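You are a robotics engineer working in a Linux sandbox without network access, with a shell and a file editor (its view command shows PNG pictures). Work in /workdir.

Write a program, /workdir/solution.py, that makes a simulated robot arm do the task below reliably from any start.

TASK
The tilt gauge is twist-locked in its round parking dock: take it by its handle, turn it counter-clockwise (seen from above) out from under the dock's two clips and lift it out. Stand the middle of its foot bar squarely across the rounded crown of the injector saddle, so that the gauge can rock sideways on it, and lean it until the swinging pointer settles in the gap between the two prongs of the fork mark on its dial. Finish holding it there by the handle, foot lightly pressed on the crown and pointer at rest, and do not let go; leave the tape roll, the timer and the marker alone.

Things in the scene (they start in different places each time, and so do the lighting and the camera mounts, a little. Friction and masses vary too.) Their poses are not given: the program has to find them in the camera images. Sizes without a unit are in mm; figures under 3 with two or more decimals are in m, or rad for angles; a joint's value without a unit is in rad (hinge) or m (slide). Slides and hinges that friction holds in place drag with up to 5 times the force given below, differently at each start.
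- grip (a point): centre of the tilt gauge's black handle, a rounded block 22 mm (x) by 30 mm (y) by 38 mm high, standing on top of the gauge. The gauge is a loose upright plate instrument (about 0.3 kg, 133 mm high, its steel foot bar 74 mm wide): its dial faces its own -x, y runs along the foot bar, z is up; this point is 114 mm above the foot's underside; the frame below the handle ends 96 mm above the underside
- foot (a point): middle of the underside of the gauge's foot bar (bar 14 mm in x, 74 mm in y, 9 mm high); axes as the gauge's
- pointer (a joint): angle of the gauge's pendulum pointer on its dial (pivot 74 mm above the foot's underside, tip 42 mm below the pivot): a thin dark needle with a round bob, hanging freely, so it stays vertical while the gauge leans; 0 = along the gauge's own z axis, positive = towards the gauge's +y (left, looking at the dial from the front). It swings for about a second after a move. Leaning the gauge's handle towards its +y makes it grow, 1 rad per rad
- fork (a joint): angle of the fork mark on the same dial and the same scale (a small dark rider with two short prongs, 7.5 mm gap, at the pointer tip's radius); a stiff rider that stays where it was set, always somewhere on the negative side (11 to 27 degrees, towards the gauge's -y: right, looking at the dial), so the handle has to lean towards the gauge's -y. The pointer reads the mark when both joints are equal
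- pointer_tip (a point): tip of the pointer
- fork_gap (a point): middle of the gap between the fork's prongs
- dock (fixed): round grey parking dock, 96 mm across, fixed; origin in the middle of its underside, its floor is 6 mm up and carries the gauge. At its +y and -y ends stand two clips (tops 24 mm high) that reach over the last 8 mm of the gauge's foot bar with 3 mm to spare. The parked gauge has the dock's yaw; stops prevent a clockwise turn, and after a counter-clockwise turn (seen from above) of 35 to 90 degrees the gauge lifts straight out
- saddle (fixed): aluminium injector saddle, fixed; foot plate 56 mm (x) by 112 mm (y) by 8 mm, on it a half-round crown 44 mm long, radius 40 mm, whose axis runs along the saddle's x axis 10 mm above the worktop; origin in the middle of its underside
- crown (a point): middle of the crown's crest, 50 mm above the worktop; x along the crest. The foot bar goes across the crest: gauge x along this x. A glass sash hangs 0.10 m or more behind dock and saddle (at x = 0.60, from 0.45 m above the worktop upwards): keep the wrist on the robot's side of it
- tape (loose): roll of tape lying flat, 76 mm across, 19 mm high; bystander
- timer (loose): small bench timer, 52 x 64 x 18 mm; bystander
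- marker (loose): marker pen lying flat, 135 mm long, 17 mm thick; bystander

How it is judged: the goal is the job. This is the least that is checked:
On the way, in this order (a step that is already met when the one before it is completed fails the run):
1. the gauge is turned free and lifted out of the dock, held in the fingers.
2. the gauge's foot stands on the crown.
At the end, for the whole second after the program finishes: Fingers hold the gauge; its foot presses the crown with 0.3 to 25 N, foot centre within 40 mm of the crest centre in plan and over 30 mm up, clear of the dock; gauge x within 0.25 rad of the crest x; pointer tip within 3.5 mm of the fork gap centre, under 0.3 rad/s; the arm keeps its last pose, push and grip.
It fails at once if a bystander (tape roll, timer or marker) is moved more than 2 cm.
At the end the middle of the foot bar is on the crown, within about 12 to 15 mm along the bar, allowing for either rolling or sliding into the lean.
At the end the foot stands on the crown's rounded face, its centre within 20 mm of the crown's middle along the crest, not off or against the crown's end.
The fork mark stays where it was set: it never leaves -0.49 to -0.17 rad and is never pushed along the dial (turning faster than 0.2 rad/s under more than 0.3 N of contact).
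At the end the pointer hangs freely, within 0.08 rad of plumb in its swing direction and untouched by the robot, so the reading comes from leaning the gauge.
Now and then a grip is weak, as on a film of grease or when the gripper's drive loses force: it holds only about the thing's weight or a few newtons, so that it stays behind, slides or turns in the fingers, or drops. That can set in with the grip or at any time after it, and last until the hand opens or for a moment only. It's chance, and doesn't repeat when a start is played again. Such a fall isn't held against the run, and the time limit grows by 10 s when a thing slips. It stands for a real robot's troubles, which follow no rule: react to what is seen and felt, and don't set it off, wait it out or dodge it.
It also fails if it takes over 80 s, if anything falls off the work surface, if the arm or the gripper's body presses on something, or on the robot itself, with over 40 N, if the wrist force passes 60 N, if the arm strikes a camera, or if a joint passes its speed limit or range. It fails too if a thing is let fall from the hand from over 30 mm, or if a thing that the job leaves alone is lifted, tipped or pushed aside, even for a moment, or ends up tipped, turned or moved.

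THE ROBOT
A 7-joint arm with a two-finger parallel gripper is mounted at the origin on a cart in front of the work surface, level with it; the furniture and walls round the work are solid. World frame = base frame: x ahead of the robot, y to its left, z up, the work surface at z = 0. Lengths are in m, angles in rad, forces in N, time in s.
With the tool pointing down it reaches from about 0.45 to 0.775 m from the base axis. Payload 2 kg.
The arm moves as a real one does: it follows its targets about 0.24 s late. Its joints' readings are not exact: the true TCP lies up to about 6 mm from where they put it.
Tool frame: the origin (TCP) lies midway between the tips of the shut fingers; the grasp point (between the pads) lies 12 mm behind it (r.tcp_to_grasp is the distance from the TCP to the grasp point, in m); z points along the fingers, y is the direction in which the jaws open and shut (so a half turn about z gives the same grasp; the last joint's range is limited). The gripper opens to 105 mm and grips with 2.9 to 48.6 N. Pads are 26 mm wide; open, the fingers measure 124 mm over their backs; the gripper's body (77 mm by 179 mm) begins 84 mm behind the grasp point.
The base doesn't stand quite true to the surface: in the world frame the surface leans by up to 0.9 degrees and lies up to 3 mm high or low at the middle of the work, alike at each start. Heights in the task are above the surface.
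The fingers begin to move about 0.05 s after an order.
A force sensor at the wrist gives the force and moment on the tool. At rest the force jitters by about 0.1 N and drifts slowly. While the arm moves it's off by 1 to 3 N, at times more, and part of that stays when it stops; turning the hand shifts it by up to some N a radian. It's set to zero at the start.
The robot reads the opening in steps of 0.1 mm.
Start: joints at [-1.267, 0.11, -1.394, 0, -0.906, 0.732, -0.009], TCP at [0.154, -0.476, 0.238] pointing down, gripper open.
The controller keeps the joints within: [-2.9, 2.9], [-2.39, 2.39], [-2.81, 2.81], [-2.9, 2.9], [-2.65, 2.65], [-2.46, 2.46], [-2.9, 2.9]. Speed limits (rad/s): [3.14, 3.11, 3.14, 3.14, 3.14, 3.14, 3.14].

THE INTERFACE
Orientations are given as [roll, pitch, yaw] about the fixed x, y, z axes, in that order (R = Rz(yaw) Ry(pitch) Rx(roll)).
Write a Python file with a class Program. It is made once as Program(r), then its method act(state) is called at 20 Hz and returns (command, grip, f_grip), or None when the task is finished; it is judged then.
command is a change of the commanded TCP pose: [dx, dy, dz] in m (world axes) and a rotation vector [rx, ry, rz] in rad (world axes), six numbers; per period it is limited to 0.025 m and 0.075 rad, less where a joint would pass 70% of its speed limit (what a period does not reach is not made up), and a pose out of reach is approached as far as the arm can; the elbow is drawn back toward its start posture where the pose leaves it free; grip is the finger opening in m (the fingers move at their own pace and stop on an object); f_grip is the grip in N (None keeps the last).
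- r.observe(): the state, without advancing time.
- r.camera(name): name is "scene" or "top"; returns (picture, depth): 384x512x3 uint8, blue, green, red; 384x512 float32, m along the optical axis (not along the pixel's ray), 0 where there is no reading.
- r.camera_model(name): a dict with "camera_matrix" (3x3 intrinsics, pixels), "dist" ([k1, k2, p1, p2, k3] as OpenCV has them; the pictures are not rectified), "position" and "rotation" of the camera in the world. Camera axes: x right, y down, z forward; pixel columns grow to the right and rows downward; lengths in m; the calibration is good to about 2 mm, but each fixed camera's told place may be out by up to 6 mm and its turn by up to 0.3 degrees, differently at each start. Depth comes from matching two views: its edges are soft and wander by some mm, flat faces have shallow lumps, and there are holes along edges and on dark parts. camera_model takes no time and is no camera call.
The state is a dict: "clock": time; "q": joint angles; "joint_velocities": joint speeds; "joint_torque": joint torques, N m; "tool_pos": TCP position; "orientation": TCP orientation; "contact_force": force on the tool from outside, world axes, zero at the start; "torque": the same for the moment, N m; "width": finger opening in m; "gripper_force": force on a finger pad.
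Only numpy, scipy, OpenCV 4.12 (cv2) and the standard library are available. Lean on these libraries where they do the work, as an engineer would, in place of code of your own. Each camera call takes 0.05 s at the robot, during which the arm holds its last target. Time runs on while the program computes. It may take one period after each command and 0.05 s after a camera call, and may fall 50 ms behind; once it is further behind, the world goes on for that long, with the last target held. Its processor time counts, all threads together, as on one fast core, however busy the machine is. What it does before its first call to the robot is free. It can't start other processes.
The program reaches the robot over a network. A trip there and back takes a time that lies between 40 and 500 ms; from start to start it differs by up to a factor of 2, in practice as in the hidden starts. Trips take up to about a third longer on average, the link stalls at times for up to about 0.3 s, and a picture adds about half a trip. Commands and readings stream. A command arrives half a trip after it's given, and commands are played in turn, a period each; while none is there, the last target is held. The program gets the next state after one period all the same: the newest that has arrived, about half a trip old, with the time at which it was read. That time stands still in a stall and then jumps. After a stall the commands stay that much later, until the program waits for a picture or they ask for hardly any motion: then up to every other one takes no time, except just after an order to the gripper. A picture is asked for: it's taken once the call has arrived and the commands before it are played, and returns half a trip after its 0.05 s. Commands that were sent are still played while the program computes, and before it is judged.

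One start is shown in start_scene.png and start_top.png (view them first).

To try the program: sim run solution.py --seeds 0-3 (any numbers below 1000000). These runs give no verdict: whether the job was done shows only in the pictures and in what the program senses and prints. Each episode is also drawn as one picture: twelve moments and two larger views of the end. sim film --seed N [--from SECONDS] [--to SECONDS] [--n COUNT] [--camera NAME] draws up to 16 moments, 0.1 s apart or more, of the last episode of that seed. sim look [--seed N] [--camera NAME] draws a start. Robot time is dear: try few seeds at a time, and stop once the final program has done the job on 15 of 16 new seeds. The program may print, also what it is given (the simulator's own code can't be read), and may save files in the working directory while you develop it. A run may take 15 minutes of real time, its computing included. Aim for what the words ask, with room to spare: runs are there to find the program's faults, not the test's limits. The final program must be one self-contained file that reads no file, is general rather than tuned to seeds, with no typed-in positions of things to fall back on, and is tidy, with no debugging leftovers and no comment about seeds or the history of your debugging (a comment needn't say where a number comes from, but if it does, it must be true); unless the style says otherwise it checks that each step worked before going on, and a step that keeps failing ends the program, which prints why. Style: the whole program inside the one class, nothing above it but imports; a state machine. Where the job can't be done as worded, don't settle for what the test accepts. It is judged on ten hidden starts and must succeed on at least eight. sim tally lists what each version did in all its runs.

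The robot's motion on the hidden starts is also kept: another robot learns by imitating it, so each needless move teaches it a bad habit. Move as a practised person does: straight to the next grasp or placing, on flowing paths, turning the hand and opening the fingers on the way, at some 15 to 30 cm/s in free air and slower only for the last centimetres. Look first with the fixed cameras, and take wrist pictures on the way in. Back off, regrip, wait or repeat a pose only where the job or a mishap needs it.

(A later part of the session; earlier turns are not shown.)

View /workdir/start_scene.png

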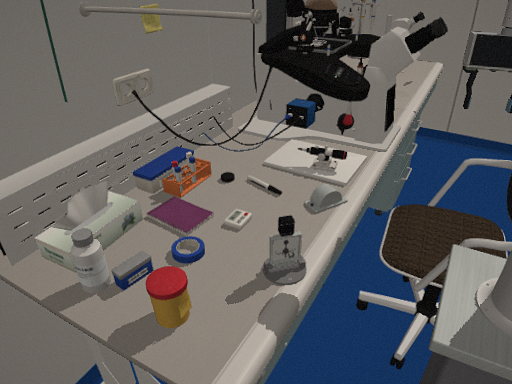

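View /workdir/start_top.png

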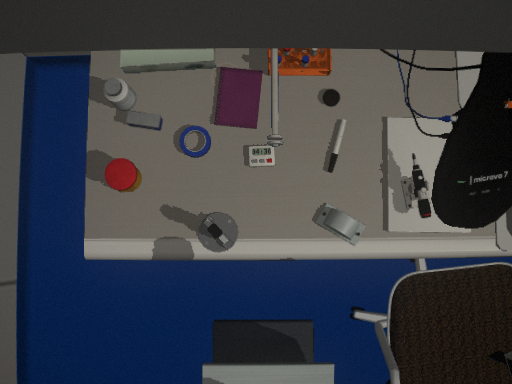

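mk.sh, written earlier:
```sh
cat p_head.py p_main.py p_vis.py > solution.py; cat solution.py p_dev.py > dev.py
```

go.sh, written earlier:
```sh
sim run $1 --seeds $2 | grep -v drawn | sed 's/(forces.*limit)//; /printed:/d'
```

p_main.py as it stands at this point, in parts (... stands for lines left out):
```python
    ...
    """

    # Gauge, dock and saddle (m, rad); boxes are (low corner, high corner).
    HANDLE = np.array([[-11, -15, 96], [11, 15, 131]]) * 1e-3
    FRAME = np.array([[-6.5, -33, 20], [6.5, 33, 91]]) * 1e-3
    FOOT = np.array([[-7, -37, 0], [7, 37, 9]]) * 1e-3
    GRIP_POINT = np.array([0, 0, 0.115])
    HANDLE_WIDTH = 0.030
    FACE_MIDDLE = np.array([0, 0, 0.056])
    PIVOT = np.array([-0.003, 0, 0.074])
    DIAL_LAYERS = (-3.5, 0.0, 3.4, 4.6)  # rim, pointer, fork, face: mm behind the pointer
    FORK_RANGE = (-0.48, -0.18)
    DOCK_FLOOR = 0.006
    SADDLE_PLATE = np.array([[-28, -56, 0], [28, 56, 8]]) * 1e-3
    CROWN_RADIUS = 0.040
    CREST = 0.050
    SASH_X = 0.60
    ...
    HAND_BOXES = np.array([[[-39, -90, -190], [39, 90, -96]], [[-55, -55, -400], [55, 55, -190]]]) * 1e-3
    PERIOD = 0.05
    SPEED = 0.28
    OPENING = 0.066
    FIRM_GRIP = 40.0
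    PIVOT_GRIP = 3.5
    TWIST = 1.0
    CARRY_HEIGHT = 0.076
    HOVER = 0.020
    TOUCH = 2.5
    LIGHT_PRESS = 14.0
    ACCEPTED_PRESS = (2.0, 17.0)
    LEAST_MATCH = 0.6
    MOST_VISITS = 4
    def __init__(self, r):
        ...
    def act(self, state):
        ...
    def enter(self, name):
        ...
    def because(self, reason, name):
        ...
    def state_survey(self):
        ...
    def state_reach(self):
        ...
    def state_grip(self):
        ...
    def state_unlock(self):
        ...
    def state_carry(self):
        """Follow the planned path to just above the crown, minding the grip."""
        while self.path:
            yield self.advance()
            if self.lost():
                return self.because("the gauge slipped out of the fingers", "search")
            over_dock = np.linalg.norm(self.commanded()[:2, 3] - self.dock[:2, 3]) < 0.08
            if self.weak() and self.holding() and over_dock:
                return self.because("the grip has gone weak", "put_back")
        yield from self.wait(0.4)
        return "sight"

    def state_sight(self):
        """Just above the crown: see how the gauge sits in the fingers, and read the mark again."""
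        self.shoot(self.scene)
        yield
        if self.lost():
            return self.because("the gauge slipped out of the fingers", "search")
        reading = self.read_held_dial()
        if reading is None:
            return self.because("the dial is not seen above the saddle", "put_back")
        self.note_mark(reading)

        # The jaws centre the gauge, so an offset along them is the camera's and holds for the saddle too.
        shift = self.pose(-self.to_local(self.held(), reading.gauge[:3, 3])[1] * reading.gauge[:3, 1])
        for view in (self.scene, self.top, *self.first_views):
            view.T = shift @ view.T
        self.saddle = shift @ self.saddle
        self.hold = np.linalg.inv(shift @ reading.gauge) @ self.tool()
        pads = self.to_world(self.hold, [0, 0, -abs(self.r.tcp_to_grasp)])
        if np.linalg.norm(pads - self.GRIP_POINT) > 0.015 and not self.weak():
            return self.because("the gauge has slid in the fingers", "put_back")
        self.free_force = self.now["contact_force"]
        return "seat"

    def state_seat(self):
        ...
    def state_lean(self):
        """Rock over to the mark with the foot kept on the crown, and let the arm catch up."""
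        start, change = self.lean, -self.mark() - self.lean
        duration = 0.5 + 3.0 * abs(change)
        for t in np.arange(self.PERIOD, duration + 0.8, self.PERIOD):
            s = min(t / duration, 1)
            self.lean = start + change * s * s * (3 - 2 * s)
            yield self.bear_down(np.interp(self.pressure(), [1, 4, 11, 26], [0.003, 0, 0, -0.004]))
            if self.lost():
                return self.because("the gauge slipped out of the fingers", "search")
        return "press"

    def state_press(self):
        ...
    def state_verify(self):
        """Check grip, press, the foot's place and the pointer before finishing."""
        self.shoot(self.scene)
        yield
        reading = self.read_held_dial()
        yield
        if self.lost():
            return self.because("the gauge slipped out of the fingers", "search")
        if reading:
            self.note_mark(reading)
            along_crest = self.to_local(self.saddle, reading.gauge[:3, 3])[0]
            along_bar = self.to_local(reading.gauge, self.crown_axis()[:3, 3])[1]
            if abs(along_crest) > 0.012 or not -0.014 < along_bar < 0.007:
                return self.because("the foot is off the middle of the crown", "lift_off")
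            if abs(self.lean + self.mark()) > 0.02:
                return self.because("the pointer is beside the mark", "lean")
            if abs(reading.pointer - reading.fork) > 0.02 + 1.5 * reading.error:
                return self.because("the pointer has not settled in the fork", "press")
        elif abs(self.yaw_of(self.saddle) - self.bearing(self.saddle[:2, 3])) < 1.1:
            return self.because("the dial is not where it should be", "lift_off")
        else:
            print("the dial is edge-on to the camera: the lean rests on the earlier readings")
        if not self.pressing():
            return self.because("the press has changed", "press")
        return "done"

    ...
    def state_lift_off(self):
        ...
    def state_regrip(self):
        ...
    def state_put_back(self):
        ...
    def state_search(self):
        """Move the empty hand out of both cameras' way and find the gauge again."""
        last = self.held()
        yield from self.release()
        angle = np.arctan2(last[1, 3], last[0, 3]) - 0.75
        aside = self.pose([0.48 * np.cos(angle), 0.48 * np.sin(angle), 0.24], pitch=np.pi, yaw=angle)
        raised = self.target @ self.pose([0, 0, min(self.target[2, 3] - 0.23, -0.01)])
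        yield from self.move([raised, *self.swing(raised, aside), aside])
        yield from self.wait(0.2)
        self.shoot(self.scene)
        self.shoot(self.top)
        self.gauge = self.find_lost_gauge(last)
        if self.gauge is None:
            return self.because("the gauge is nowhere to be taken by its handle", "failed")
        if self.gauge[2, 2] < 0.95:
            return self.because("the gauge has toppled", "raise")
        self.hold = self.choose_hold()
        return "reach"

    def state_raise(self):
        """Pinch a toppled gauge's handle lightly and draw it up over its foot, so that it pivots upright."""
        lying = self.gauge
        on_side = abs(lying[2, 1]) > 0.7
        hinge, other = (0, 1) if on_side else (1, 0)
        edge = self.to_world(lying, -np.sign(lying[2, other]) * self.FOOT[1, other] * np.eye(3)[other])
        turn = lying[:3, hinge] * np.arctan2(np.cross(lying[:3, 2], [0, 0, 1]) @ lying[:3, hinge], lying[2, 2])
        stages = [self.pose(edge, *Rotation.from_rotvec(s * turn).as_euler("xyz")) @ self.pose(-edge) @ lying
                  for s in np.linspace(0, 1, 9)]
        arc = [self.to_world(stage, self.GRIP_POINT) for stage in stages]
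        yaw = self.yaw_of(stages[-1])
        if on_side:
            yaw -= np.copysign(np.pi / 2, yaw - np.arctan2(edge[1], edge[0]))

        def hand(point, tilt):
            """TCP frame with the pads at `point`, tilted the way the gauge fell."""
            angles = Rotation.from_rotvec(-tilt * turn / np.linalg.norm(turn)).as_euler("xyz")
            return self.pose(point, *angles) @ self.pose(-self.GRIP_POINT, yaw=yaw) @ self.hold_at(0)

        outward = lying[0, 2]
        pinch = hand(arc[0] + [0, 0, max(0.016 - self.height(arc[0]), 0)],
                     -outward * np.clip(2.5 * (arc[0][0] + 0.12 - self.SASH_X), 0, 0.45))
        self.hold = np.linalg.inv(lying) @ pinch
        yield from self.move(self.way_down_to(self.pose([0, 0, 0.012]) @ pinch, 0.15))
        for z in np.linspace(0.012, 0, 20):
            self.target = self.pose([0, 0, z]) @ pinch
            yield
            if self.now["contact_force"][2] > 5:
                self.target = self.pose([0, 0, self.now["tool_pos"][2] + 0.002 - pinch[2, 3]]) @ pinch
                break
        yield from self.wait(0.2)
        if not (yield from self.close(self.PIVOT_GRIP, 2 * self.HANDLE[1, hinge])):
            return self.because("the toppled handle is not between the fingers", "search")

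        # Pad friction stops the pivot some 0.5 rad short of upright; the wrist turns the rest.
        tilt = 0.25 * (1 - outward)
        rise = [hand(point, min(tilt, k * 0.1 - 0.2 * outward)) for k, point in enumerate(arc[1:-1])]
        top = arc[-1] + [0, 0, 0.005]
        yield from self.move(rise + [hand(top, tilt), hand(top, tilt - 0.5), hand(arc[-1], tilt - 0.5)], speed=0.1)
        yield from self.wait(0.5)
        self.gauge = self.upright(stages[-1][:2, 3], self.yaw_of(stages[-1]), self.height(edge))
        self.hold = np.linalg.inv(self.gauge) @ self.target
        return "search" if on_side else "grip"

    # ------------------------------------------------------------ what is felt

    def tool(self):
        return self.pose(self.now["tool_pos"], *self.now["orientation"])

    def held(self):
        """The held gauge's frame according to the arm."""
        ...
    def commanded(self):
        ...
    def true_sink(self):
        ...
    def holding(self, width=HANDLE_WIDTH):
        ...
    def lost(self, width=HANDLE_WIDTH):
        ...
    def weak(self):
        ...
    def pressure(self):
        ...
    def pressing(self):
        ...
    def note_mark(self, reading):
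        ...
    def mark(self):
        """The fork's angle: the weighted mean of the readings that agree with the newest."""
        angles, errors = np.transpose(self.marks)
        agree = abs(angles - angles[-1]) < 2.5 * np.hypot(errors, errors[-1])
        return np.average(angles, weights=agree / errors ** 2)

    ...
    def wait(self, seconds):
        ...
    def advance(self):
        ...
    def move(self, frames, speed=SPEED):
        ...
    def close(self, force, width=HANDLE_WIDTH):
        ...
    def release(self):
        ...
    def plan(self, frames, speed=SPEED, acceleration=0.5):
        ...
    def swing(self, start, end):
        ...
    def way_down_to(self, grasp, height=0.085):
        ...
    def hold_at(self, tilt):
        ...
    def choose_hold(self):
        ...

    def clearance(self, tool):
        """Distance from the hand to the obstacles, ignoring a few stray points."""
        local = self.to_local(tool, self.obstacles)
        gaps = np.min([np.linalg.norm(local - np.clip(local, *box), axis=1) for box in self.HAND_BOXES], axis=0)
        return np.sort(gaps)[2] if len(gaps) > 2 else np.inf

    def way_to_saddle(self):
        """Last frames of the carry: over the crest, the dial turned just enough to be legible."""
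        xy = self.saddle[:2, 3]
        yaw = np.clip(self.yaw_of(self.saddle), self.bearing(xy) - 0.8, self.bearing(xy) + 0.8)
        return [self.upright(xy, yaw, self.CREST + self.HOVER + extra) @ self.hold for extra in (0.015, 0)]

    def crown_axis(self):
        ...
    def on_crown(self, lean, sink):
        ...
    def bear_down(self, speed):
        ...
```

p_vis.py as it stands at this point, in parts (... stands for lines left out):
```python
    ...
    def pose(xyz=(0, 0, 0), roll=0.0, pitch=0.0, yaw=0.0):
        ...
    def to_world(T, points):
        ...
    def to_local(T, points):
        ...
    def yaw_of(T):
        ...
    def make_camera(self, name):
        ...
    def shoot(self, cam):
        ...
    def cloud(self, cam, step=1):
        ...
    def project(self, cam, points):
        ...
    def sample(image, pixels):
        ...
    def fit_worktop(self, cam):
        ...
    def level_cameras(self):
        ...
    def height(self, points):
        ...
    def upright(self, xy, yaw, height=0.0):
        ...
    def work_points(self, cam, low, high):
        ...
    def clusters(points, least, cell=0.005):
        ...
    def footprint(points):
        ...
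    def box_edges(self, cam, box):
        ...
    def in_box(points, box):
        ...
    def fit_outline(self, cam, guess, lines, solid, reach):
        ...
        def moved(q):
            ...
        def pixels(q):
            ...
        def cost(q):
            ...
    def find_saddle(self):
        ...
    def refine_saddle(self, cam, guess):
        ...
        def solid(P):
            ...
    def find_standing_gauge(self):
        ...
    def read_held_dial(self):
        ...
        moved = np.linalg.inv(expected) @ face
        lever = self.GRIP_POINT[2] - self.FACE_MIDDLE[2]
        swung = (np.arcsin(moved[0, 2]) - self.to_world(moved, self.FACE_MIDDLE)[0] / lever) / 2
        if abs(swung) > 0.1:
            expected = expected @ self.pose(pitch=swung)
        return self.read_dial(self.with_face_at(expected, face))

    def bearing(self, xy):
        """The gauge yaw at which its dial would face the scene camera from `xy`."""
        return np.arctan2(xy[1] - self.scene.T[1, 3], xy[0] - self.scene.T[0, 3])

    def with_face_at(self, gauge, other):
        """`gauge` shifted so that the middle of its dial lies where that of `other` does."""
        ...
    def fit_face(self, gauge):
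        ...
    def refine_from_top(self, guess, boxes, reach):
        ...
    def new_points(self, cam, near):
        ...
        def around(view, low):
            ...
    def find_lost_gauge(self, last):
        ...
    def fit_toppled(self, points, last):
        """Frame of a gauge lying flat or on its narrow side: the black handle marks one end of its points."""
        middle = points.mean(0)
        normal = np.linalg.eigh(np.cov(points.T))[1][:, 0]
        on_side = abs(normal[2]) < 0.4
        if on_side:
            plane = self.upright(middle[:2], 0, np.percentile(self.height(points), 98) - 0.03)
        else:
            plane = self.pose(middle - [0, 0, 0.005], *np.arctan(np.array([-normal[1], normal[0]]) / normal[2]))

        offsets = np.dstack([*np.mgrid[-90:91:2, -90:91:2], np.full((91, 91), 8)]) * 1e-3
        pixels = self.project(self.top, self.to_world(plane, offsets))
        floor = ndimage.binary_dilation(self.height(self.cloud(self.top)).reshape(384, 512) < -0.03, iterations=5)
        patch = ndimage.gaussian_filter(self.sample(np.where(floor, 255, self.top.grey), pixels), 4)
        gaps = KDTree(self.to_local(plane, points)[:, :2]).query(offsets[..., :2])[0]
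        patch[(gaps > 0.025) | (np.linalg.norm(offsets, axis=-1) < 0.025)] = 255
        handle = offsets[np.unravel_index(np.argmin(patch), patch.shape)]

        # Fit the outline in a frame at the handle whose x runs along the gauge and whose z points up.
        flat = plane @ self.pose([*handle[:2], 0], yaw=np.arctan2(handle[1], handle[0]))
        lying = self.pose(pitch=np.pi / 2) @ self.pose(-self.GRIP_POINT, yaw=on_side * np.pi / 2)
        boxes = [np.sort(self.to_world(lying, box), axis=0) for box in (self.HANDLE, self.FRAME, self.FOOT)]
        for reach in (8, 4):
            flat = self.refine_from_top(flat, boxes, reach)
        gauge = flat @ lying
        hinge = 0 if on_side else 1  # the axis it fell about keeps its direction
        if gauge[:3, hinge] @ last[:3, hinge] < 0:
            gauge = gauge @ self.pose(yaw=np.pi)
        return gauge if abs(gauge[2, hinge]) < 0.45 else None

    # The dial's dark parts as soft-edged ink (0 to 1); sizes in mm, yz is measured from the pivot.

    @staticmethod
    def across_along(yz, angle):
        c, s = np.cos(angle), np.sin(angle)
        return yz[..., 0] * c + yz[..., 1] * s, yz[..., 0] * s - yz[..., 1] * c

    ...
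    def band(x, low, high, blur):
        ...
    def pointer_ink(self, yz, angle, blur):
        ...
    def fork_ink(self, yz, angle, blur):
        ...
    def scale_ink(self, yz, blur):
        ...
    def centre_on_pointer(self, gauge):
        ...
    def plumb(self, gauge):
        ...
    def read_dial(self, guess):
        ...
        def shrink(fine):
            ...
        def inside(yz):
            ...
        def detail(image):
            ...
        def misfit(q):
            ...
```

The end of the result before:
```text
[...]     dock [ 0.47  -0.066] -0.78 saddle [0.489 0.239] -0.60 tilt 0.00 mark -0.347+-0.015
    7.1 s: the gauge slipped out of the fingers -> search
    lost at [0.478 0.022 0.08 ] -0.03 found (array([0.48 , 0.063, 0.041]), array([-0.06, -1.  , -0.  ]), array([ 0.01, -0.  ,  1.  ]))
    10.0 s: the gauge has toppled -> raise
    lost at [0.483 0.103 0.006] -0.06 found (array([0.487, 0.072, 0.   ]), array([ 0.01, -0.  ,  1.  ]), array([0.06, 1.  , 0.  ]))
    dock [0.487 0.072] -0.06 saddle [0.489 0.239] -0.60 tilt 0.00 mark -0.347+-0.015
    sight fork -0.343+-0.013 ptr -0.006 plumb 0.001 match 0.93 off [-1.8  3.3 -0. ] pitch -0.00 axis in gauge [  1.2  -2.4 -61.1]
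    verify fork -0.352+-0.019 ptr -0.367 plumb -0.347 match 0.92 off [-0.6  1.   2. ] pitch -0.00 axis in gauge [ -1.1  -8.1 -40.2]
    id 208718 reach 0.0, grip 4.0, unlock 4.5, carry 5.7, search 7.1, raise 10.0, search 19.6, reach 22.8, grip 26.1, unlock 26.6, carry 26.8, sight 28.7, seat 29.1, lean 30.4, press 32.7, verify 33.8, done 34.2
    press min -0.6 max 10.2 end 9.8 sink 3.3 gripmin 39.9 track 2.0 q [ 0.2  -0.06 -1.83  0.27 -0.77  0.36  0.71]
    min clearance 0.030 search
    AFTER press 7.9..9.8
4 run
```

```bash
cd /workdir; for a in "6 15.8 19.8 a" "9 15.5 21.9 b" "4 16.6 21 c"; do set -- $a; f=$(sim film --seed $1 --from $2 --to $3 --n 12 --camera scene | awk '{print $NF}'); cp $f $4.png; done; python3 - <<'E'
import cv2,numpy as np
R=[]
for n in 'abc':
    im=cv2.imread(n+'.png'); T=[cv2.resize(im[r*225+55:r*225+175,c*300+125:c*300+215],None,fx=3,fy=3,interpolation=cv2.INTER_CUBIC) for r in range(3) for c in range(4)]
    R+=[np.hstack(T[:6]),np.hstack(T[6:])]
cv2.imwrite('e.png',np.vstack(R))
E
```

View /workdir/e.png

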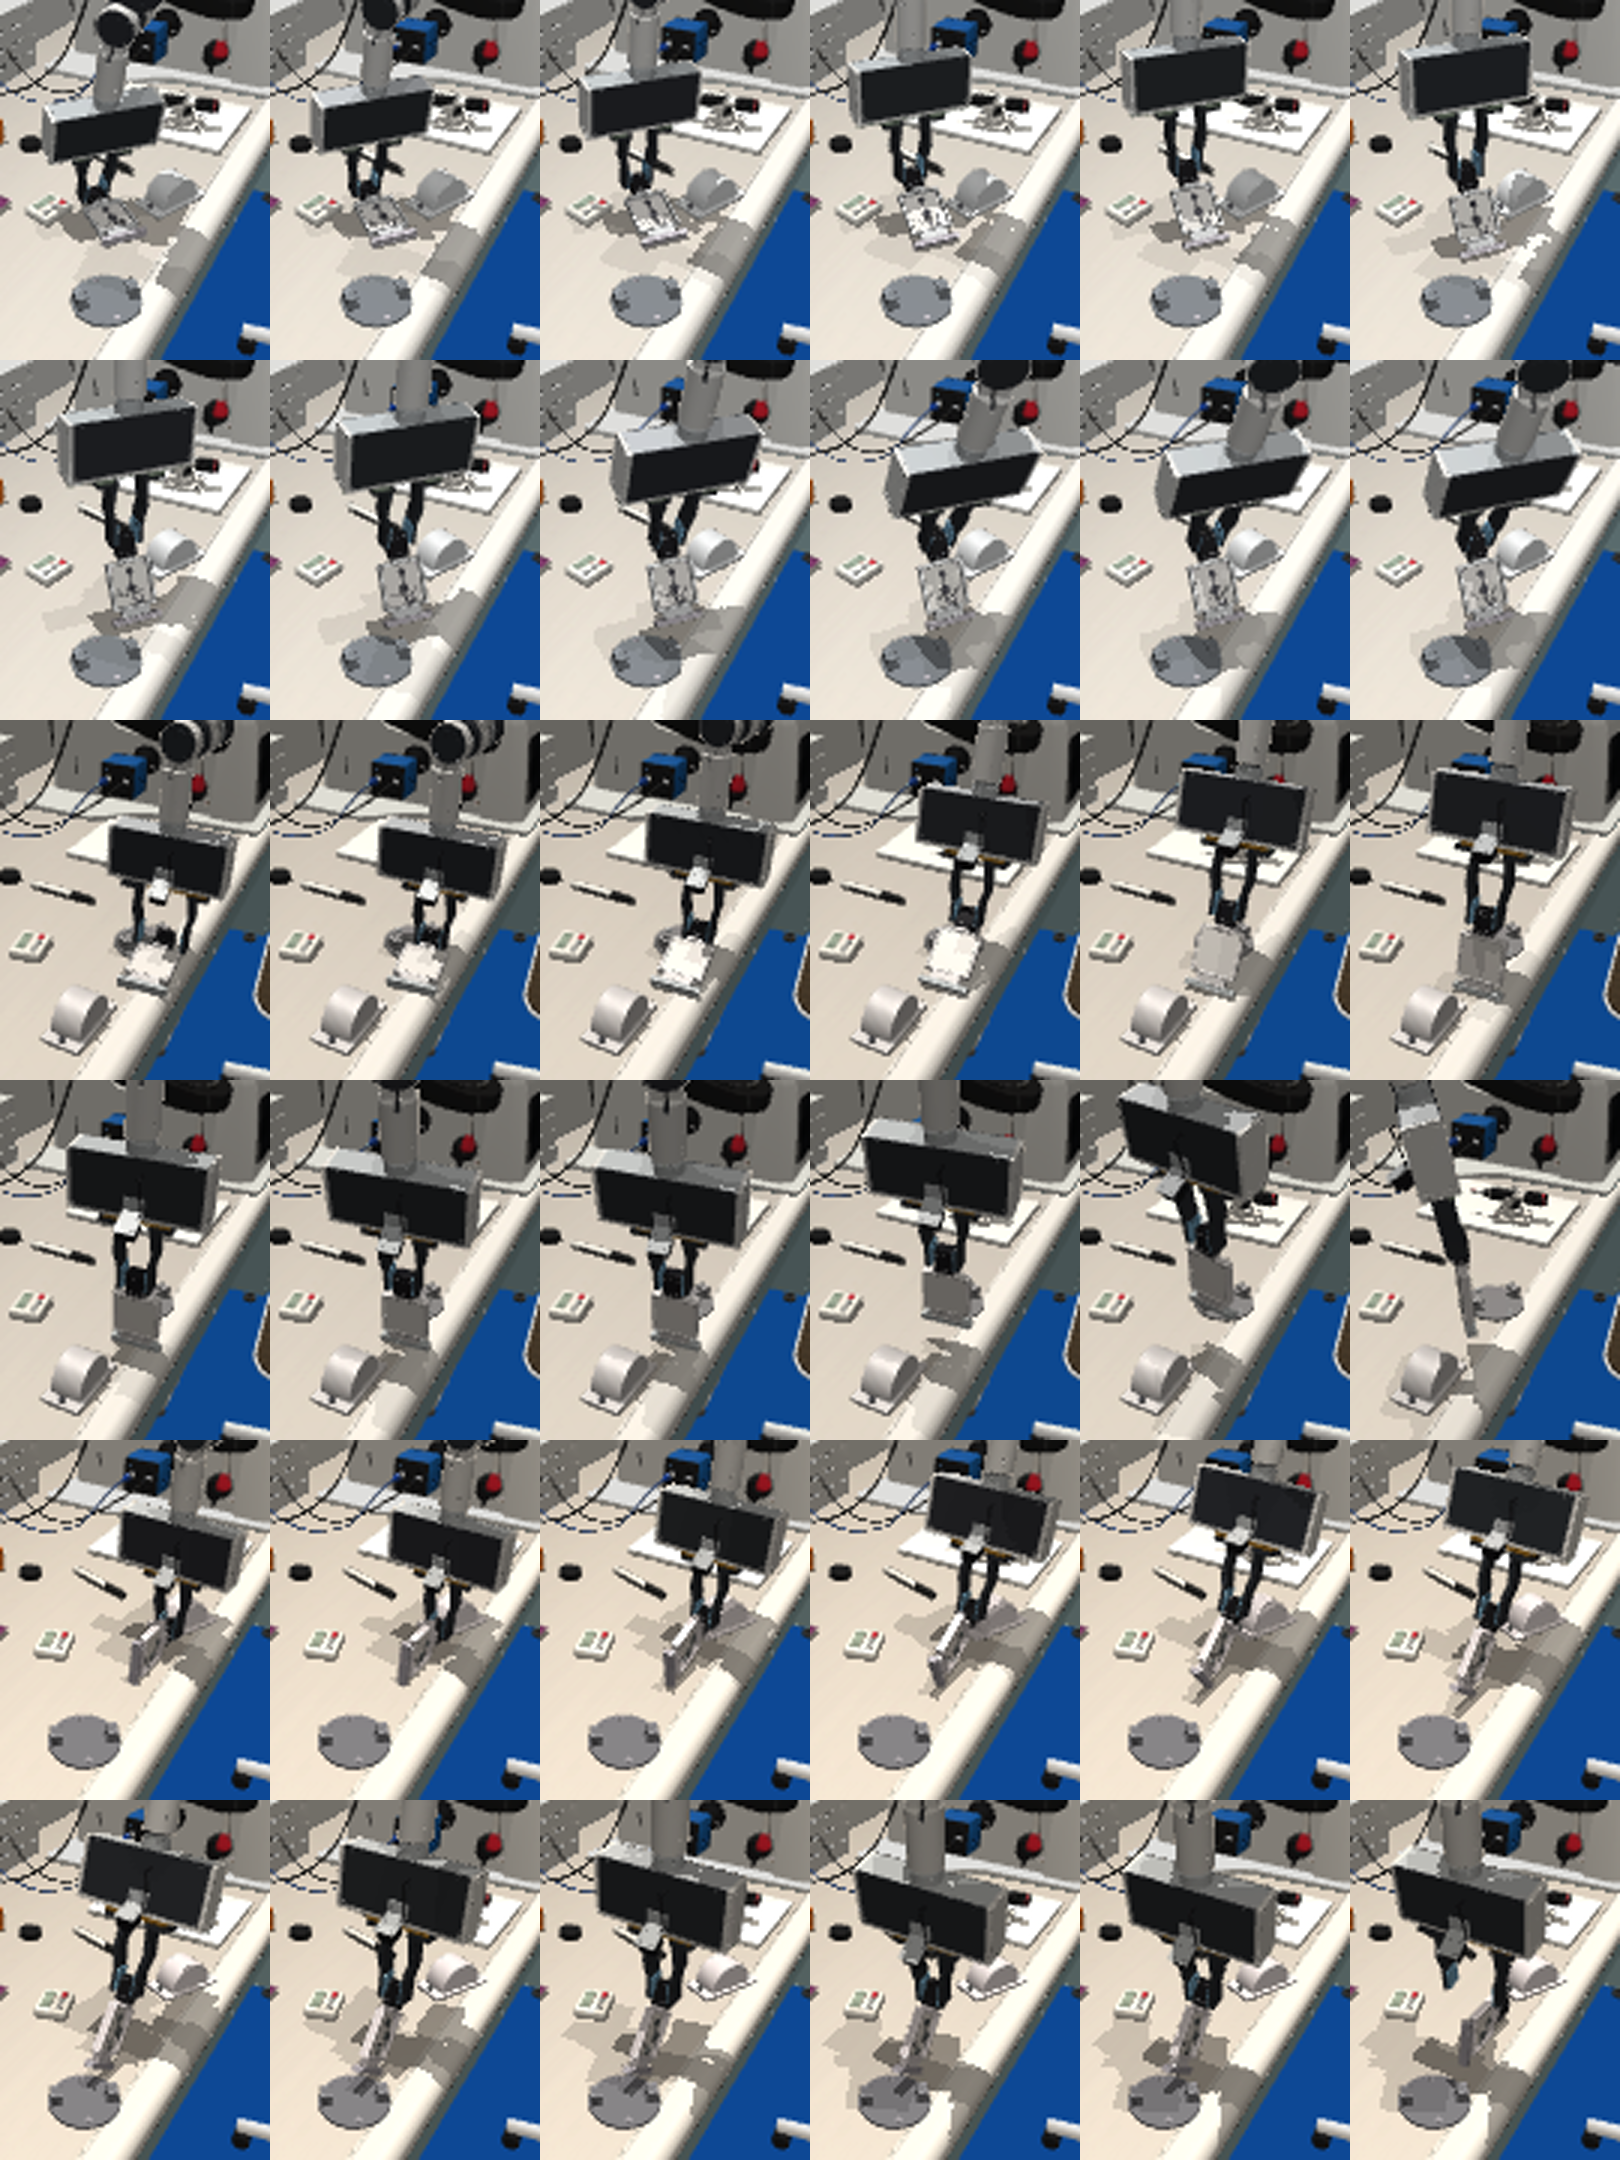

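```bash
cd /workdir; python3 - <<'E'
s=open('p_main.py').read()
a=s.index("    def state_raise"); b=s.index("    # ------------------------------------------------------------ what is felt")
s=s[:a]+'''    def state_raise(self):
        """Pinch a toppled gauge's handle lightly and lift it, so that it pivots and hangs upright."""
        lying = self.gauge
        on_side = abs(lying[2, 1]) > 0.7
        handle = self.to_world(lying, self.GRIP_POINT)
        yaw = np.arctan2(lying[1, 0], lying[0, 0]) if on_side else self.yaw_of(lying)
        jaws = yaw - on_side * np.copysign(np.pi / 2, yaw - np.arctan2(handle[1], handle[0]))

        def hand(pads, tilt):
            return self.pose(pads - self.GRIP_POINT, yaw=jaws) @ self.hold_at(tilt)

        from_sash = np.clip(2.5 * (handle[0] + 0.12 - self.SASH_X), 0, 0.45) * np.cos(jaws)
        pinch = hand(handle + [0, 0, max(0.016 - self.height(handle), 0)], from_sash)
        if self.near_sash(pinch):
            return self.because("the handle lies too far under the sash", "failed")
        self.hold = np.linalg.inv(lying) @ pinch
        yield from self.move(self.way_down_to(self.pose([0, 0, 0.012]) @ pinch, 0.17))
        for z in np.linspace(0.012, 0, 20):
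            self.target = self.pose([0, 0, z]) @ pinch
            yield
            if self.now["contact_force"][2] > 5:
                self.target = self.pose([0, 0, self.now["tool_pos"][2] + 0.002 - pinch[2, 3]]) @ pinch
                break
        yield from self.wait(0.2)
        if not (yield from self.close(self.PIVOT_GRIP, self.HANDLE_DEPTH if on_side else self.HANDLE_WIDTH)):
            return self.because("the toppled handle is not between the fingers", "search")

        self.gauge = self.upright(self.to_world(lying, [0, 0, 0.015])[:2], yaw)
        standing = hand(self.to_world(self.gauge, self.GRIP_POINT), 0.2 if np.cos(jaws) > -0.3 else 0)
        self.hold = np.linalg.inv(self.gauge) @ standing
        hanging = self.pose([0, 0, 0.04]) @ standing
        yield from self.move([self.pose([0, 0, 0.08]) @ pinch, hanging], speed=0.1)
        yield from self.wait(0.8)
        if on_side:  # the jaws are across the wrong faces: stand it down and take it afresh
            yield from self.move([self.pose([0, 0, 0.003]) @ standing], speed=0.04)
            yield from self.wait(0.3)
            return "search"
        self.gauge = self.commanded()
        return "grip"

'''+s[b:]
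s=s.replace("    HANDLE_WIDTH = 0.030\n","    HANDLE_DEPTH, HANDLE_WIDTH = 0.022, 0.030\n")
s=s.replace('''    def way_to_saddle''','''    def near_sash(self, tool):
        return self.to_world(tool, [0, 0, -0.37])[0] > self.SASH_X - 0.06

    def way_to_saddle''')
s=s.replace('''        pads = self.to_world(self.hold''','''        if self.near_sash(self.on_crown(0, 0) @ self.hold):
            return self.because("the gauge has swung so far that righting it would hit the sash", "failed")
        pads = self.to_world(self.hold''')
s=s.replace('''        if self.gauge[2, 2] < 0.95:''','''        self.marks = [(self.mark(), 0.05)]  # a fall can jolt the fork
        if self.gauge[2, 2] < 0.95:''')
s=s.replace("< 2.5 * np.hypot(errors","< 1.8 * np.hypot(errors")
s=s.replace("            yield self.bear_down(np.interp(self.pressure(), [1, 4, 11, 26], [0.003, 0, 0, -0.004]))","            heavy = 19 - 8 * s * s  # the force peaks by itself as the lean begins\n            yield self.bear_down(np.interp(self.pressure(), [1, 5, heavy, heavy + 12], [0.003, 0, 0, -0.004]))")
open('p_main.py','w').write(s)
s=open('p_vis.py').read()
a=s.index("        hinge = 0 if on_side"); b=s.index("    # The dial's dark parts")
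s=s[:a]+'''        if on_side:
            backwards = gauge[:3, 0] @ last[:3, 0] < 0
        else:  # this frame has the dial facing up, so the dark hub must show
            spot = self.PIVOT + np.mgrid[0:1, -12:13:2, -12:9:2].reshape(3, -1).T * 1e-3
            shades = self.sample(self.top.grey, self.project(self.top, self.to_world(gauge, spot)))
            backwards = np.percentile(shades, 5) > 0.7 * np.median(shades)
        return gauge @ self.pose(yaw=np.pi * backwards) if on_side or abs(gauge[2, 1]) < 0.45 else None

'''+s[b:]
open('p_vis.py','w').write(s)
E
sh mk.sh; sh go.sh inj_drop.py 4,6,9,17
```

```text
seed 4: ran (37.01 s, 0.4 s of it while the program computed)
  peaks : {'wrist_N': 14.89, 'joint_speed': 0.41}
    dock [0.488 0.183] -0.91 saddle [ 0.48  -0.145] -0.48 tilt 0.00 mark -0.255+-0.009
    8.3 s: the gauge slipped out of the fingers -> search
    lost at [0.491 0.09  0.078] -0.07 found (array([0.482, 0.04 , 0.034]), array([-0.05, -1.  , -0.  ]), array([ 0.01, -0.  ,  1.  ]))
    10.5 s: the gauge has toppled -> raise
    lost at [0.483 0.025 0.007] -0.05 found (array([ 0.485,  0.018, -0.003]), array([ 0.01, -0.  ,  1.  ]), array([0.05, 1.  , 0.  ]))
    dock [0.485 0.018] -0.05 saddle [ 0.48  -0.145] -0.48 tilt 0.00 mark -0.255+-0.050
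    sight fork -0.253+-0.025 ptr 0.009 plumb -0.000 match 0.94 off [1.  1.1 1.2] pitch 0.00 axis in gauge [ -2.   -1.4 -62.7]
    verify fork -0.261+-0.030 ptr -0.243 plumb -0.253 match 0.94 off [ 0.1 -2.8 -1.2] pitch 0.00 axis in gauge [  0.1  -1.7 -40.5]
    id 370594 reach 0.0, grip 5.1, unlock 5.7, carry 6.8, search 8.3, raise 10.5, search 19.7, reach 22.4, grip 26.0, unlock 26.6, carry 26.7, sight 28.6, seat 29.1, lean 30.2, press 32.2, verify 33.4, done 33.9
    press min -0.1 max 17.8 end 11.3 sink -0.0 gripmin 0.0 track 1.7 q [-0.57  0.16 -1.57  0.25 -0.85  0.6  -0.13]
    min clearance 0.033 reach
    AFTER press 11.1..11.4
seed 6: ran (28.17 s, 0.26 s of it while the program computed)
  peaks : {'wrist_N': 10.49, 'joint_speed': 0.39}
    dock [0.484 0.153] -0.72 saddle [ 0.494 -0.113] -0.39 tilt 0.00 mark -0.202+-0.013
    8.1 s: the gauge slipped out of the fingers -> search
    lost at [0.494 0.056 0.083] 0.01 found (array([0.515, 0.021, 0.005]), array([ 0.77, -0.63,  0.05]), array([0.63, 0.77, 0.  ]))
    10.4 s: the gauge has toppled -> raise
    sight fork -0.284+-0.026 ptr -0.092 plumb -0.000 match 0.87 off [  4.   -0.3 -12.4] pitch -0.00 axis in gauge [ -4.3   0.2 -49. ]
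    verify fork -0.332+-0.032 ptr -0.318 plumb -0.219 match 0.89 off [-1.6  0.9  1.1] pitch 0.00 axis in gauge [ -0.8  -4.9 -41.8]
    id 731515 reach 0.0, grip 4.9, unlock 5.5, carry 6.7, search 8.1, raise 10.4, grip 18.2, unlock 18.5, carry 18.7, sight 20.4, seat 20.9, lean 22.1, press 24.1, verify 24.6, done 25.1
    press min -0.4 max 12.9 end 12.8 sink 2.5 gripmin 39.8 track 3.5 q [-0.48 -0.04 -1.76  0.25 -0.81  0.43 -0.13]
    min clearance 0.017 raise
    AFTER press 12.6..12.9
seed 9: ran (29.92 s, 0.34 s of it while the program computed)
  peaks : {'wrist_N': 8.96, 'joint_speed': 0.52}
    dock [ 0.487 -0.07 ] -0.48 saddle [0.49 0.15] -0.04 tilt 0.00 mark -0.239+-0.026
    7.3 s: the gauge slipped out of the fingers -> search
    lost at [0.49  0.023 0.082] 0.16 found (array([0.44 , 0.046, 0.01 ]), array([ 0.02, -1.  ,  0.08]), array([-1.  , -0.02, -0.01]))
    10.2 s: the gauge has toppled -> raise
    sight fork -0.179+-0.023 ptr 0.102 plumb -0.000 match 0.74 off [ 1.8  3.5 -5.6] pitch -0.00 axis in gauge [ -1.5  -3.1 -55.2]
    verify fork -0.101+-0.047 ptr -0.028 plumb -0.227 match 0.83 off [-1.1  2.1  1.7] pitch -0.00 axis in gauge [  0.   -5.8 -42.5]
    id 275002 reach 0.0, grip 4.1, unlock 4.7, carry 5.8, search 7.3, raise 10.2, grip 18.8, unlock 19.1, carry 19.2, sight 22.1, seat 22.5, lean 24.0, press 25.9, verify 26.4, done 26.9
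    press min -0.0 max 12.0 end 11.5 sink 1.0 gripmin 39.9 track 1.9 q [ 0.06 -0.05 -1.78  0.21 -0.8   0.41  0.07]
    min clearance 0.045 search
    AFTER press 10.8..11.6
seed 17: ran (13.0 s, 0.39 s of it while the program computed)
  peaks : {'wrist_N': 11.47, 'joint_speed': 0.39}
    dock [0.487 0.13 ] -0.73 saddle [ 0.472 -0.14 ] -0.23 tilt 0.00 mark -0.200+-0.013
    8.2 s: the gauge slipped out of the fingers -> search
    lost at [0.488 0.033 0.083] 0.01 found (array([0.516, 0.018, 0.004]), array([ 0.25, -0.97,  0.05]), array([0.97, 0.25, 0.  ]))
    10.4 s: the gauge has toppled -> raise
    10.4 s: the handle lies too far under the sash -> failed
    id 874661 reach 0.0, grip 5.0, unlock 5.6, carry 6.8, search 8.2, raise 10.4, failed 10.4
    press min 0.0 max 0.0 end 0.0 sink 0.0 gripmin 12.3 track 26.0 q [-0.64  0.05 -1.45 -0.   -0.92  0.72  0.01]
    min clearance 0.037 reach
4 run
```

```bash
cd /workdir; python3 - <<'E'
s=open('p_main.py').read()
s=s.replace('''        if self.near_sash(pinch):
''','''        away = np.clip((0.005 - self.sash_room(pinch)) / self.WRIST, 0, 0.12)
        pinch = self.pose(handle, pitch=-away) @ self.pose(-handle) @ pinch
        if self.sash_room(pinch) < 0:
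''').replace("if self.near_sash(self.on_crown(0, 0) @ self.hold):","if self.sash_room(self.on_crown(0, 0) @ self.hold) < 0:").replace('''    def near_sash(self, tool):
        return self.to_world(tool, [0, 0, -0.37])[0] > self.SASH_X - 0.06''','''    def sash_room(self, tool):
        return self.SASH_X - 0.06 - self.to_world(tool, [0, 0, -self.WRIST])[0]''').replace("\n\n    PERIOD","\n    WRIST = 0.37  # behind the TCP\n\n    PERIOD")
s=s.replace('''"put_back")
        self.note_mark(reading)
''','''"put_back")
        reading = self.square_by_pointer(reading)
        self.note_mark(reading)
''')
s=s.replace('''                return self.because("the pointer has not settled in the fork", "press")
''','''                return self.because("the pointer has not settled in the fork", "press")
            seen = (f"pointer {reading.pointer:.3f}, fork {reading.fork:.3f} rad, "
                    f"contact {along_bar * 1e3:.0f} mm along the bar, {along_crest * 1e3:.0f} mm along the crest")
''').replace('''            print("the dial is edge-on to the camera: the lean rests on the earlier readings")''','''            seen = "dial edge-on to the camera, so the lean rests on the earlier readings"''').replace('''        return "done"''','''        return self.because(f"leaning {self.lean:.3f} rad, pressing {self.pressure():.1f} N; {seen}", "done")''')
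s=s.replace('''        if not self.pressing():
            return self.because("the press has changed", "press")''','''        if not (self.holding() and self.pressing()):
            return self.because("the grip or the press has changed", "press")''')
open('p_main.py','w').write(s)
s=open('p_vis.py').read()
s=s.replace('''    def bearing(''','''    def square_by_pointer(self, reading):
        """Seen from the side, a pitched gauge makes its pointer look out of plumb: correct the pitch by that."""
        gauge = reading.gauge
        skew, aspect = reading.pointer - self.plumb(gauge), self.yaw_of(gauge) - self.bearing(gauge[:2, 3])
        if abs(skew) < 0.05 or abs(aspect) < 0.35:
            return reading
        pitched = gauge @ self.pose(pitch=np.clip(-skew / np.tan(aspect), -0.15, 0.15))
        again = self.read_dial(self.with_face_at(pitched, gauge))
        return again if again and again.match > reading.match else reading

    def bearing(''')
open('p_vis.py','w').write(s)
E
sh mk.sh; sh go.sh inj_drop.py 6,9,17; sh go.sh dev.py 20,24,19,22
```

```text
seed 6: ran (28.15 s, 0.23 s of it while the program computed)
  peaks : {'wrist_N': 10.96, 'joint_speed': 0.39}
    dock [0.484 0.153] -0.72 saddle [ 0.494 -0.113] -0.39 tilt 0.00 mark -0.202+-0.013
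    8.1 s: the gauge slipped out of the fingers -> search
    lost at [0.494 0.056 0.083] 0.01 found (array([0.514, 0.02 , 0.005]), array([ 0.77, -0.63,  0.05]), array([0.63, 0.78, 0.  ]))
    10.3 s: the gauge has toppled -> raise
    sight fork -0.302+-0.026 ptr -0.106 plumb -0.000 match 0.85 off [  2.1   1.3 -10.8] pitch 0.00 axis in gauge [ -2.6  -1.4 -50.7]
    verify fork -0.223+-0.032 ptr -0.238 plumb -0.214 match 0.95 off [ 1.1 -2.4 -0.7] pitch -0.00 axis in gauge [ -3.2  -1.7 -40.7]
    25.1 s: leaning 0.215 rad, pressing 13.2 N; pointer -0.238, fork -0.223 rad, contact -2 mm along the bar, 3 mm along the crest -> done
    id 731515 reach 0.0, grip 4.9, unlock 5.5, carry 6.6, search 8.1, raise 10.3, grip 18.3, unlock 18.6, carry 18.7, sight 20.5, seat 20.9, lean 22.1, press 24.1, verify 24.6, done 25.1
    press min -0.6 max 13.2 end 13.2 sink 2.1 gripmin 39.8 track 3.6 q [-0.48 -0.14 -1.88  0.26 -0.78  0.34 -0.13]
    min clearance 0.020 raise
    AFTER press 13.1..13.4
seed 9: ran (30.21 s, 0.33 s of it while the program computed)
  peaks : {'wrist_N': 10.19, 'joint_speed': 0.53}
    dock [ 0.487 -0.07 ] -0.48 saddle [0.49 0.15] -0.04 tilt 0.00 mark -0.239+-0.026
    7.2 s: the gauge slipped out of the fingers -> search
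    lost at [0.49  0.023 0.082] 0.16 found (array([0.444, 0.047, 0.011]), array([ 0.06, -1.  ,  0.05]), array([-1.  , -0.06,  0.07]))
    10.2 s: the gauge has toppled -> raise
    sight fork -0.154+-0.023 ptr 0.106 plumb -0.000 match 0.74 off [ 4.1  3.  -5.2] pitch -0.00 axis in gauge [ -3.7  -2.6 -55.7]
    verify fork -0.259+-0.047 ptr -0.250 plumb -0.245 match 0.90 off [-0.9  1.8  1.1] pitch -0.00 axis in gauge [  0.8  -6.2 -41.9]
    27.2 s: leaning 0.245 rad, pressing 10.4 N; pointer -0.250, fork -0.259 rad, contact -6 mm along the bar, -1 mm along the crest -> done
    id 275002 reach 0.0, grip 4.1, unlock 4.6, carry 5.8, search 7.2, raise 10.2, grip 18.9, unlock 19.1, carry 19.3, sight 22.1, seat 22.5, lean 24.2, press 26.2, verify 26.7, done 27.2
    press min -0.1 max 14.1 end 10.5 sink 0.6 gripmin 39.9 track 1.4 q [ 0.03  0.05 -1.67  0.24 -0.82  0.5   0.03]
    min clearance 0.045 search
    AFTER press 10.2..10.6
seed 17: ran (46.17 s, 0.59 s of it while the program computed)
  peaks : {'wrist_N': 26.4, 'joint_speed': 0.39}
    dock [0.487 0.13 ] -0.73 saddle [ 0.473 -0.14 ] -0.23 tilt 0.00 mark -0.199+-0.013
    8.2 s: the gauge slipped out of the fingers -> search
    lost at [0.488 0.033 0.083] 0.01 found (array([0.515, 0.019, 0.004]), array([ 0.29, -0.96,  0.05]), array([0.96, 0.29, 0.01]))
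    10.4 s: the gauge has toppled -> raise
    16.9 s: the toppled handle is not between the fingers -> search
    lost at [0.514 0.019 0.007] -1.27 found (array([0.515, 0.019, 0.004]), array([ 0.29, -0.96,  0.04]), array([ 0.96,  0.29, -0.01]))
    19.6 s: the gauge has toppled -> raise
    26.1 s: the toppled handle is not between the fingers -> search
    lost at [0.514 0.019 0.007] -1.28 found (array([0.515, 0.019, 0.004]), array([ 0.29, -0.96,  0.05]), array([ 0.96,  0.29, -0.  ]))
    28.8 s: the gauge has toppled -> raise
    35.4 s: the toppled handle is not between the fingers -> search
    lost at [0.514 0.019 0.007] -1.28 found (array([0.515, 0.019, 0.004]), array([ 0.29, -0.96,  0.04]), array([ 0.96,  0.29, -0.01]))
    38.0 s: the gauge has toppled -> raise
    44.6 s: the toppled handle is not between the fingers -> search
    44.6 s: step 'search' has been tried 4 times -> failed
    id 874661 reach 0.0, grip 5.0, unlock 5.6, carry 6.7, search 8.2, raise 10.4, search 16.9, raise 19.6, search 26.1, raise 28.8, search 35.4, raise 38.0, search 44.6, failed 44.6
    press min 0.0 max 0.0 end 0.0 sink 0.0 gripmin 12.5 track 3.2 q [-0.14  0.41 -1.6  -0.05 -0.67  0.42  1.16]
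    min clearance 0.032 raise
3 run
seed 20: ran (17.12 s, 0.27 s of it while the program computed)
  peaks : {'wrist_N': 20.79, 'joint_speed': 0.4}
    dock [ 0.475 -0.195] -0.59 saddle [0.472 0.168] -0.02 tilt 0.00 mark -0.461+-0.022
    sight fork -0.430+-0.024 ptr 0.002 plumb 0.001 match 0.89 off [-3.1 -2.9  0.4] pitch -0.00 axis in gauge [  3.    4.3 -61. ]
    verify fork -0.452+-0.051 ptr -0.478 plumb -0.447 match 0.86 off [-0.8  1.   0.6] pitch -0.00 axis in gauge [  0.2  -9.  -39.8]
    14.1 s: leaning 0.446 rad, pressing 8.6 N; pointer -0.478, fork -0.452 rad, contact -9 mm along the bar, -0 mm along the crest -> done
    id 33166 reach 0.0, grip 3.7, unlock 4.2, carry 5.3, sight 8.1, seat 8.4, lean 10.0, press 12.6, verify 13.7, done 14.1
    press min -0.2 max 17.4 end 8.5 sink 2.2 gripmin 39.1 track 1.4 q [-0.14  0.13 -1.67  0.45 -0.86  0.57 -0.21]
    min clearance 0.043 carry
    AFTER press 8.3..8.6
seed 24: ran (17.84 s, 0.28 s of it while the program computed)
  peaks : {'wrist_N': 16.37, 'joint_speed': 0.39}
    dock [ 0.479 -0.113] -0.66 saddle [0.472 0.172] -0.54 tilt 0.00 mark -0.460+-0.019
    sight fork -0.470+-0.016 ptr 0.001 plumb 0.000 match 0.94 off [-1.  5. -0.] pitch -0.00 axis in gauge [  0.4  -4.4 -61. ]
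    verify fork -0.467+-0.023 ptr -0.483 plumb -0.466 match 0.93 off [0.7 0.6 0.5] pitch -0.00 axis in gauge [ -2.8  -8.9 -40.2]
    14.8 s: leaning 0.466 rad, pressing 16.1 N; pointer -0.483, fork -0.467 rad, contact -9 mm along the bar, 3 mm along the crest -> done
    id 998330 reach 0.0, grip 4.0, unlock 4.6, carry 5.7, sight 8.2, seat 8.7, lean 10.0, press 12.6, verify 14.3, done 14.8
    press min -0.2 max 20.8 end 16.1 sink 2.0 gripmin 39.8 track 2.4 q [-0.14 -0.18 -1.99  0.46 -0.82  0.36  0.26]
    min clearance 0.059 carry
    AFTER press 16.0..16.2
seed 19: ran (16.33 s, 0.23 s of it while the program computed)
  peaks : {'wrist_N': 16.74, 'joint_speed': 0.39}
    dock [ 0.477 -0.095] -0.91 saddle [0.478 0.253] -0.27 tilt 0.00 mark -0.302+-0.013
    sight fork -0.321+-0.020 ptr -0.007 plumb 0.001 match 0.90 off [ 2.1  3.6 -0.9] pitch -0.00 axis in gauge [ -2.1  -2.4 -60. ]
    verify fork -0.320+-0.028 ptr -0.308 plumb -0.305 match 0.93 off [-0.2 -0.9  0.6] pitch 0.00 axis in gauge [ -2.2  -3.9 -39.6]
    13.3 s: leaning 0.307 rad, pressing 11.4 N; pointer -0.308, fork -0.320 rad, contact -4 mm along the bar, 2 mm along the crest -> done
    id 365008 reach 0.0, grip 3.9, unlock 4.5, carry 5.6, sight 8.2, seat 8.6, lean 10.1, press 12.3, verify 12.8, done 13.3
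    press min 3.2 max 20.3 end 11.5 sink 0.2 gripmin 39.5 track 2.3 q [ 0.19  0.06 -1.71  0.29 -0.8   0.46  0.39]
    min clearance 0.064 carry
    AFTER press 11.4..12.0
seed 22: ran (16.12 s, 0.23 s of it while the program computed)
  peaks : {'wrist_N': 14.8, 'joint_speed': 0.4}
    dock [ 0.475 -0.062] -0.55 saddle [0.473 0.133] -0.10 tilt 0.00 mark -0.387+-0.023
    sight fork -0.375+-0.024 ptr 0.002 plumb -0.001 match 0.90 off [-2.4 -0.1  0.8] pitch -0.00 axis in gauge [  0.6  -0.2 -63.2]
    verify fork -0.380+-0.044 ptr -0.361 plumb -0.381 match 0.87 off [ 0.3 -0.5 -0.3] pitch -0.00 axis in gauge [ -0.2  -6.3 -40.8]
    13.2 s: leaning 0.381 rad, pressing 12.0 N; pointer -0.361, fork -0.380 rad, contact -6 mm along the bar, 0 mm along the crest -> done
    id 415593 reach 0.0, grip 3.9, unlock 4.4, carry 5.6, sight 7.7, seat 8.1, lean 9.4, press 11.8, verify 12.8, done 13.2
    press min -0.4 max 19.0 end 11.9 sink 0.2 gripmin 40.0 track 1.3 q [-0.16  0.09 -1.69  0.39 -0.86  0.55 -0.13]
    min clearance 0.058 unlock
    AFTER press 11.8..12.1
4 run
```

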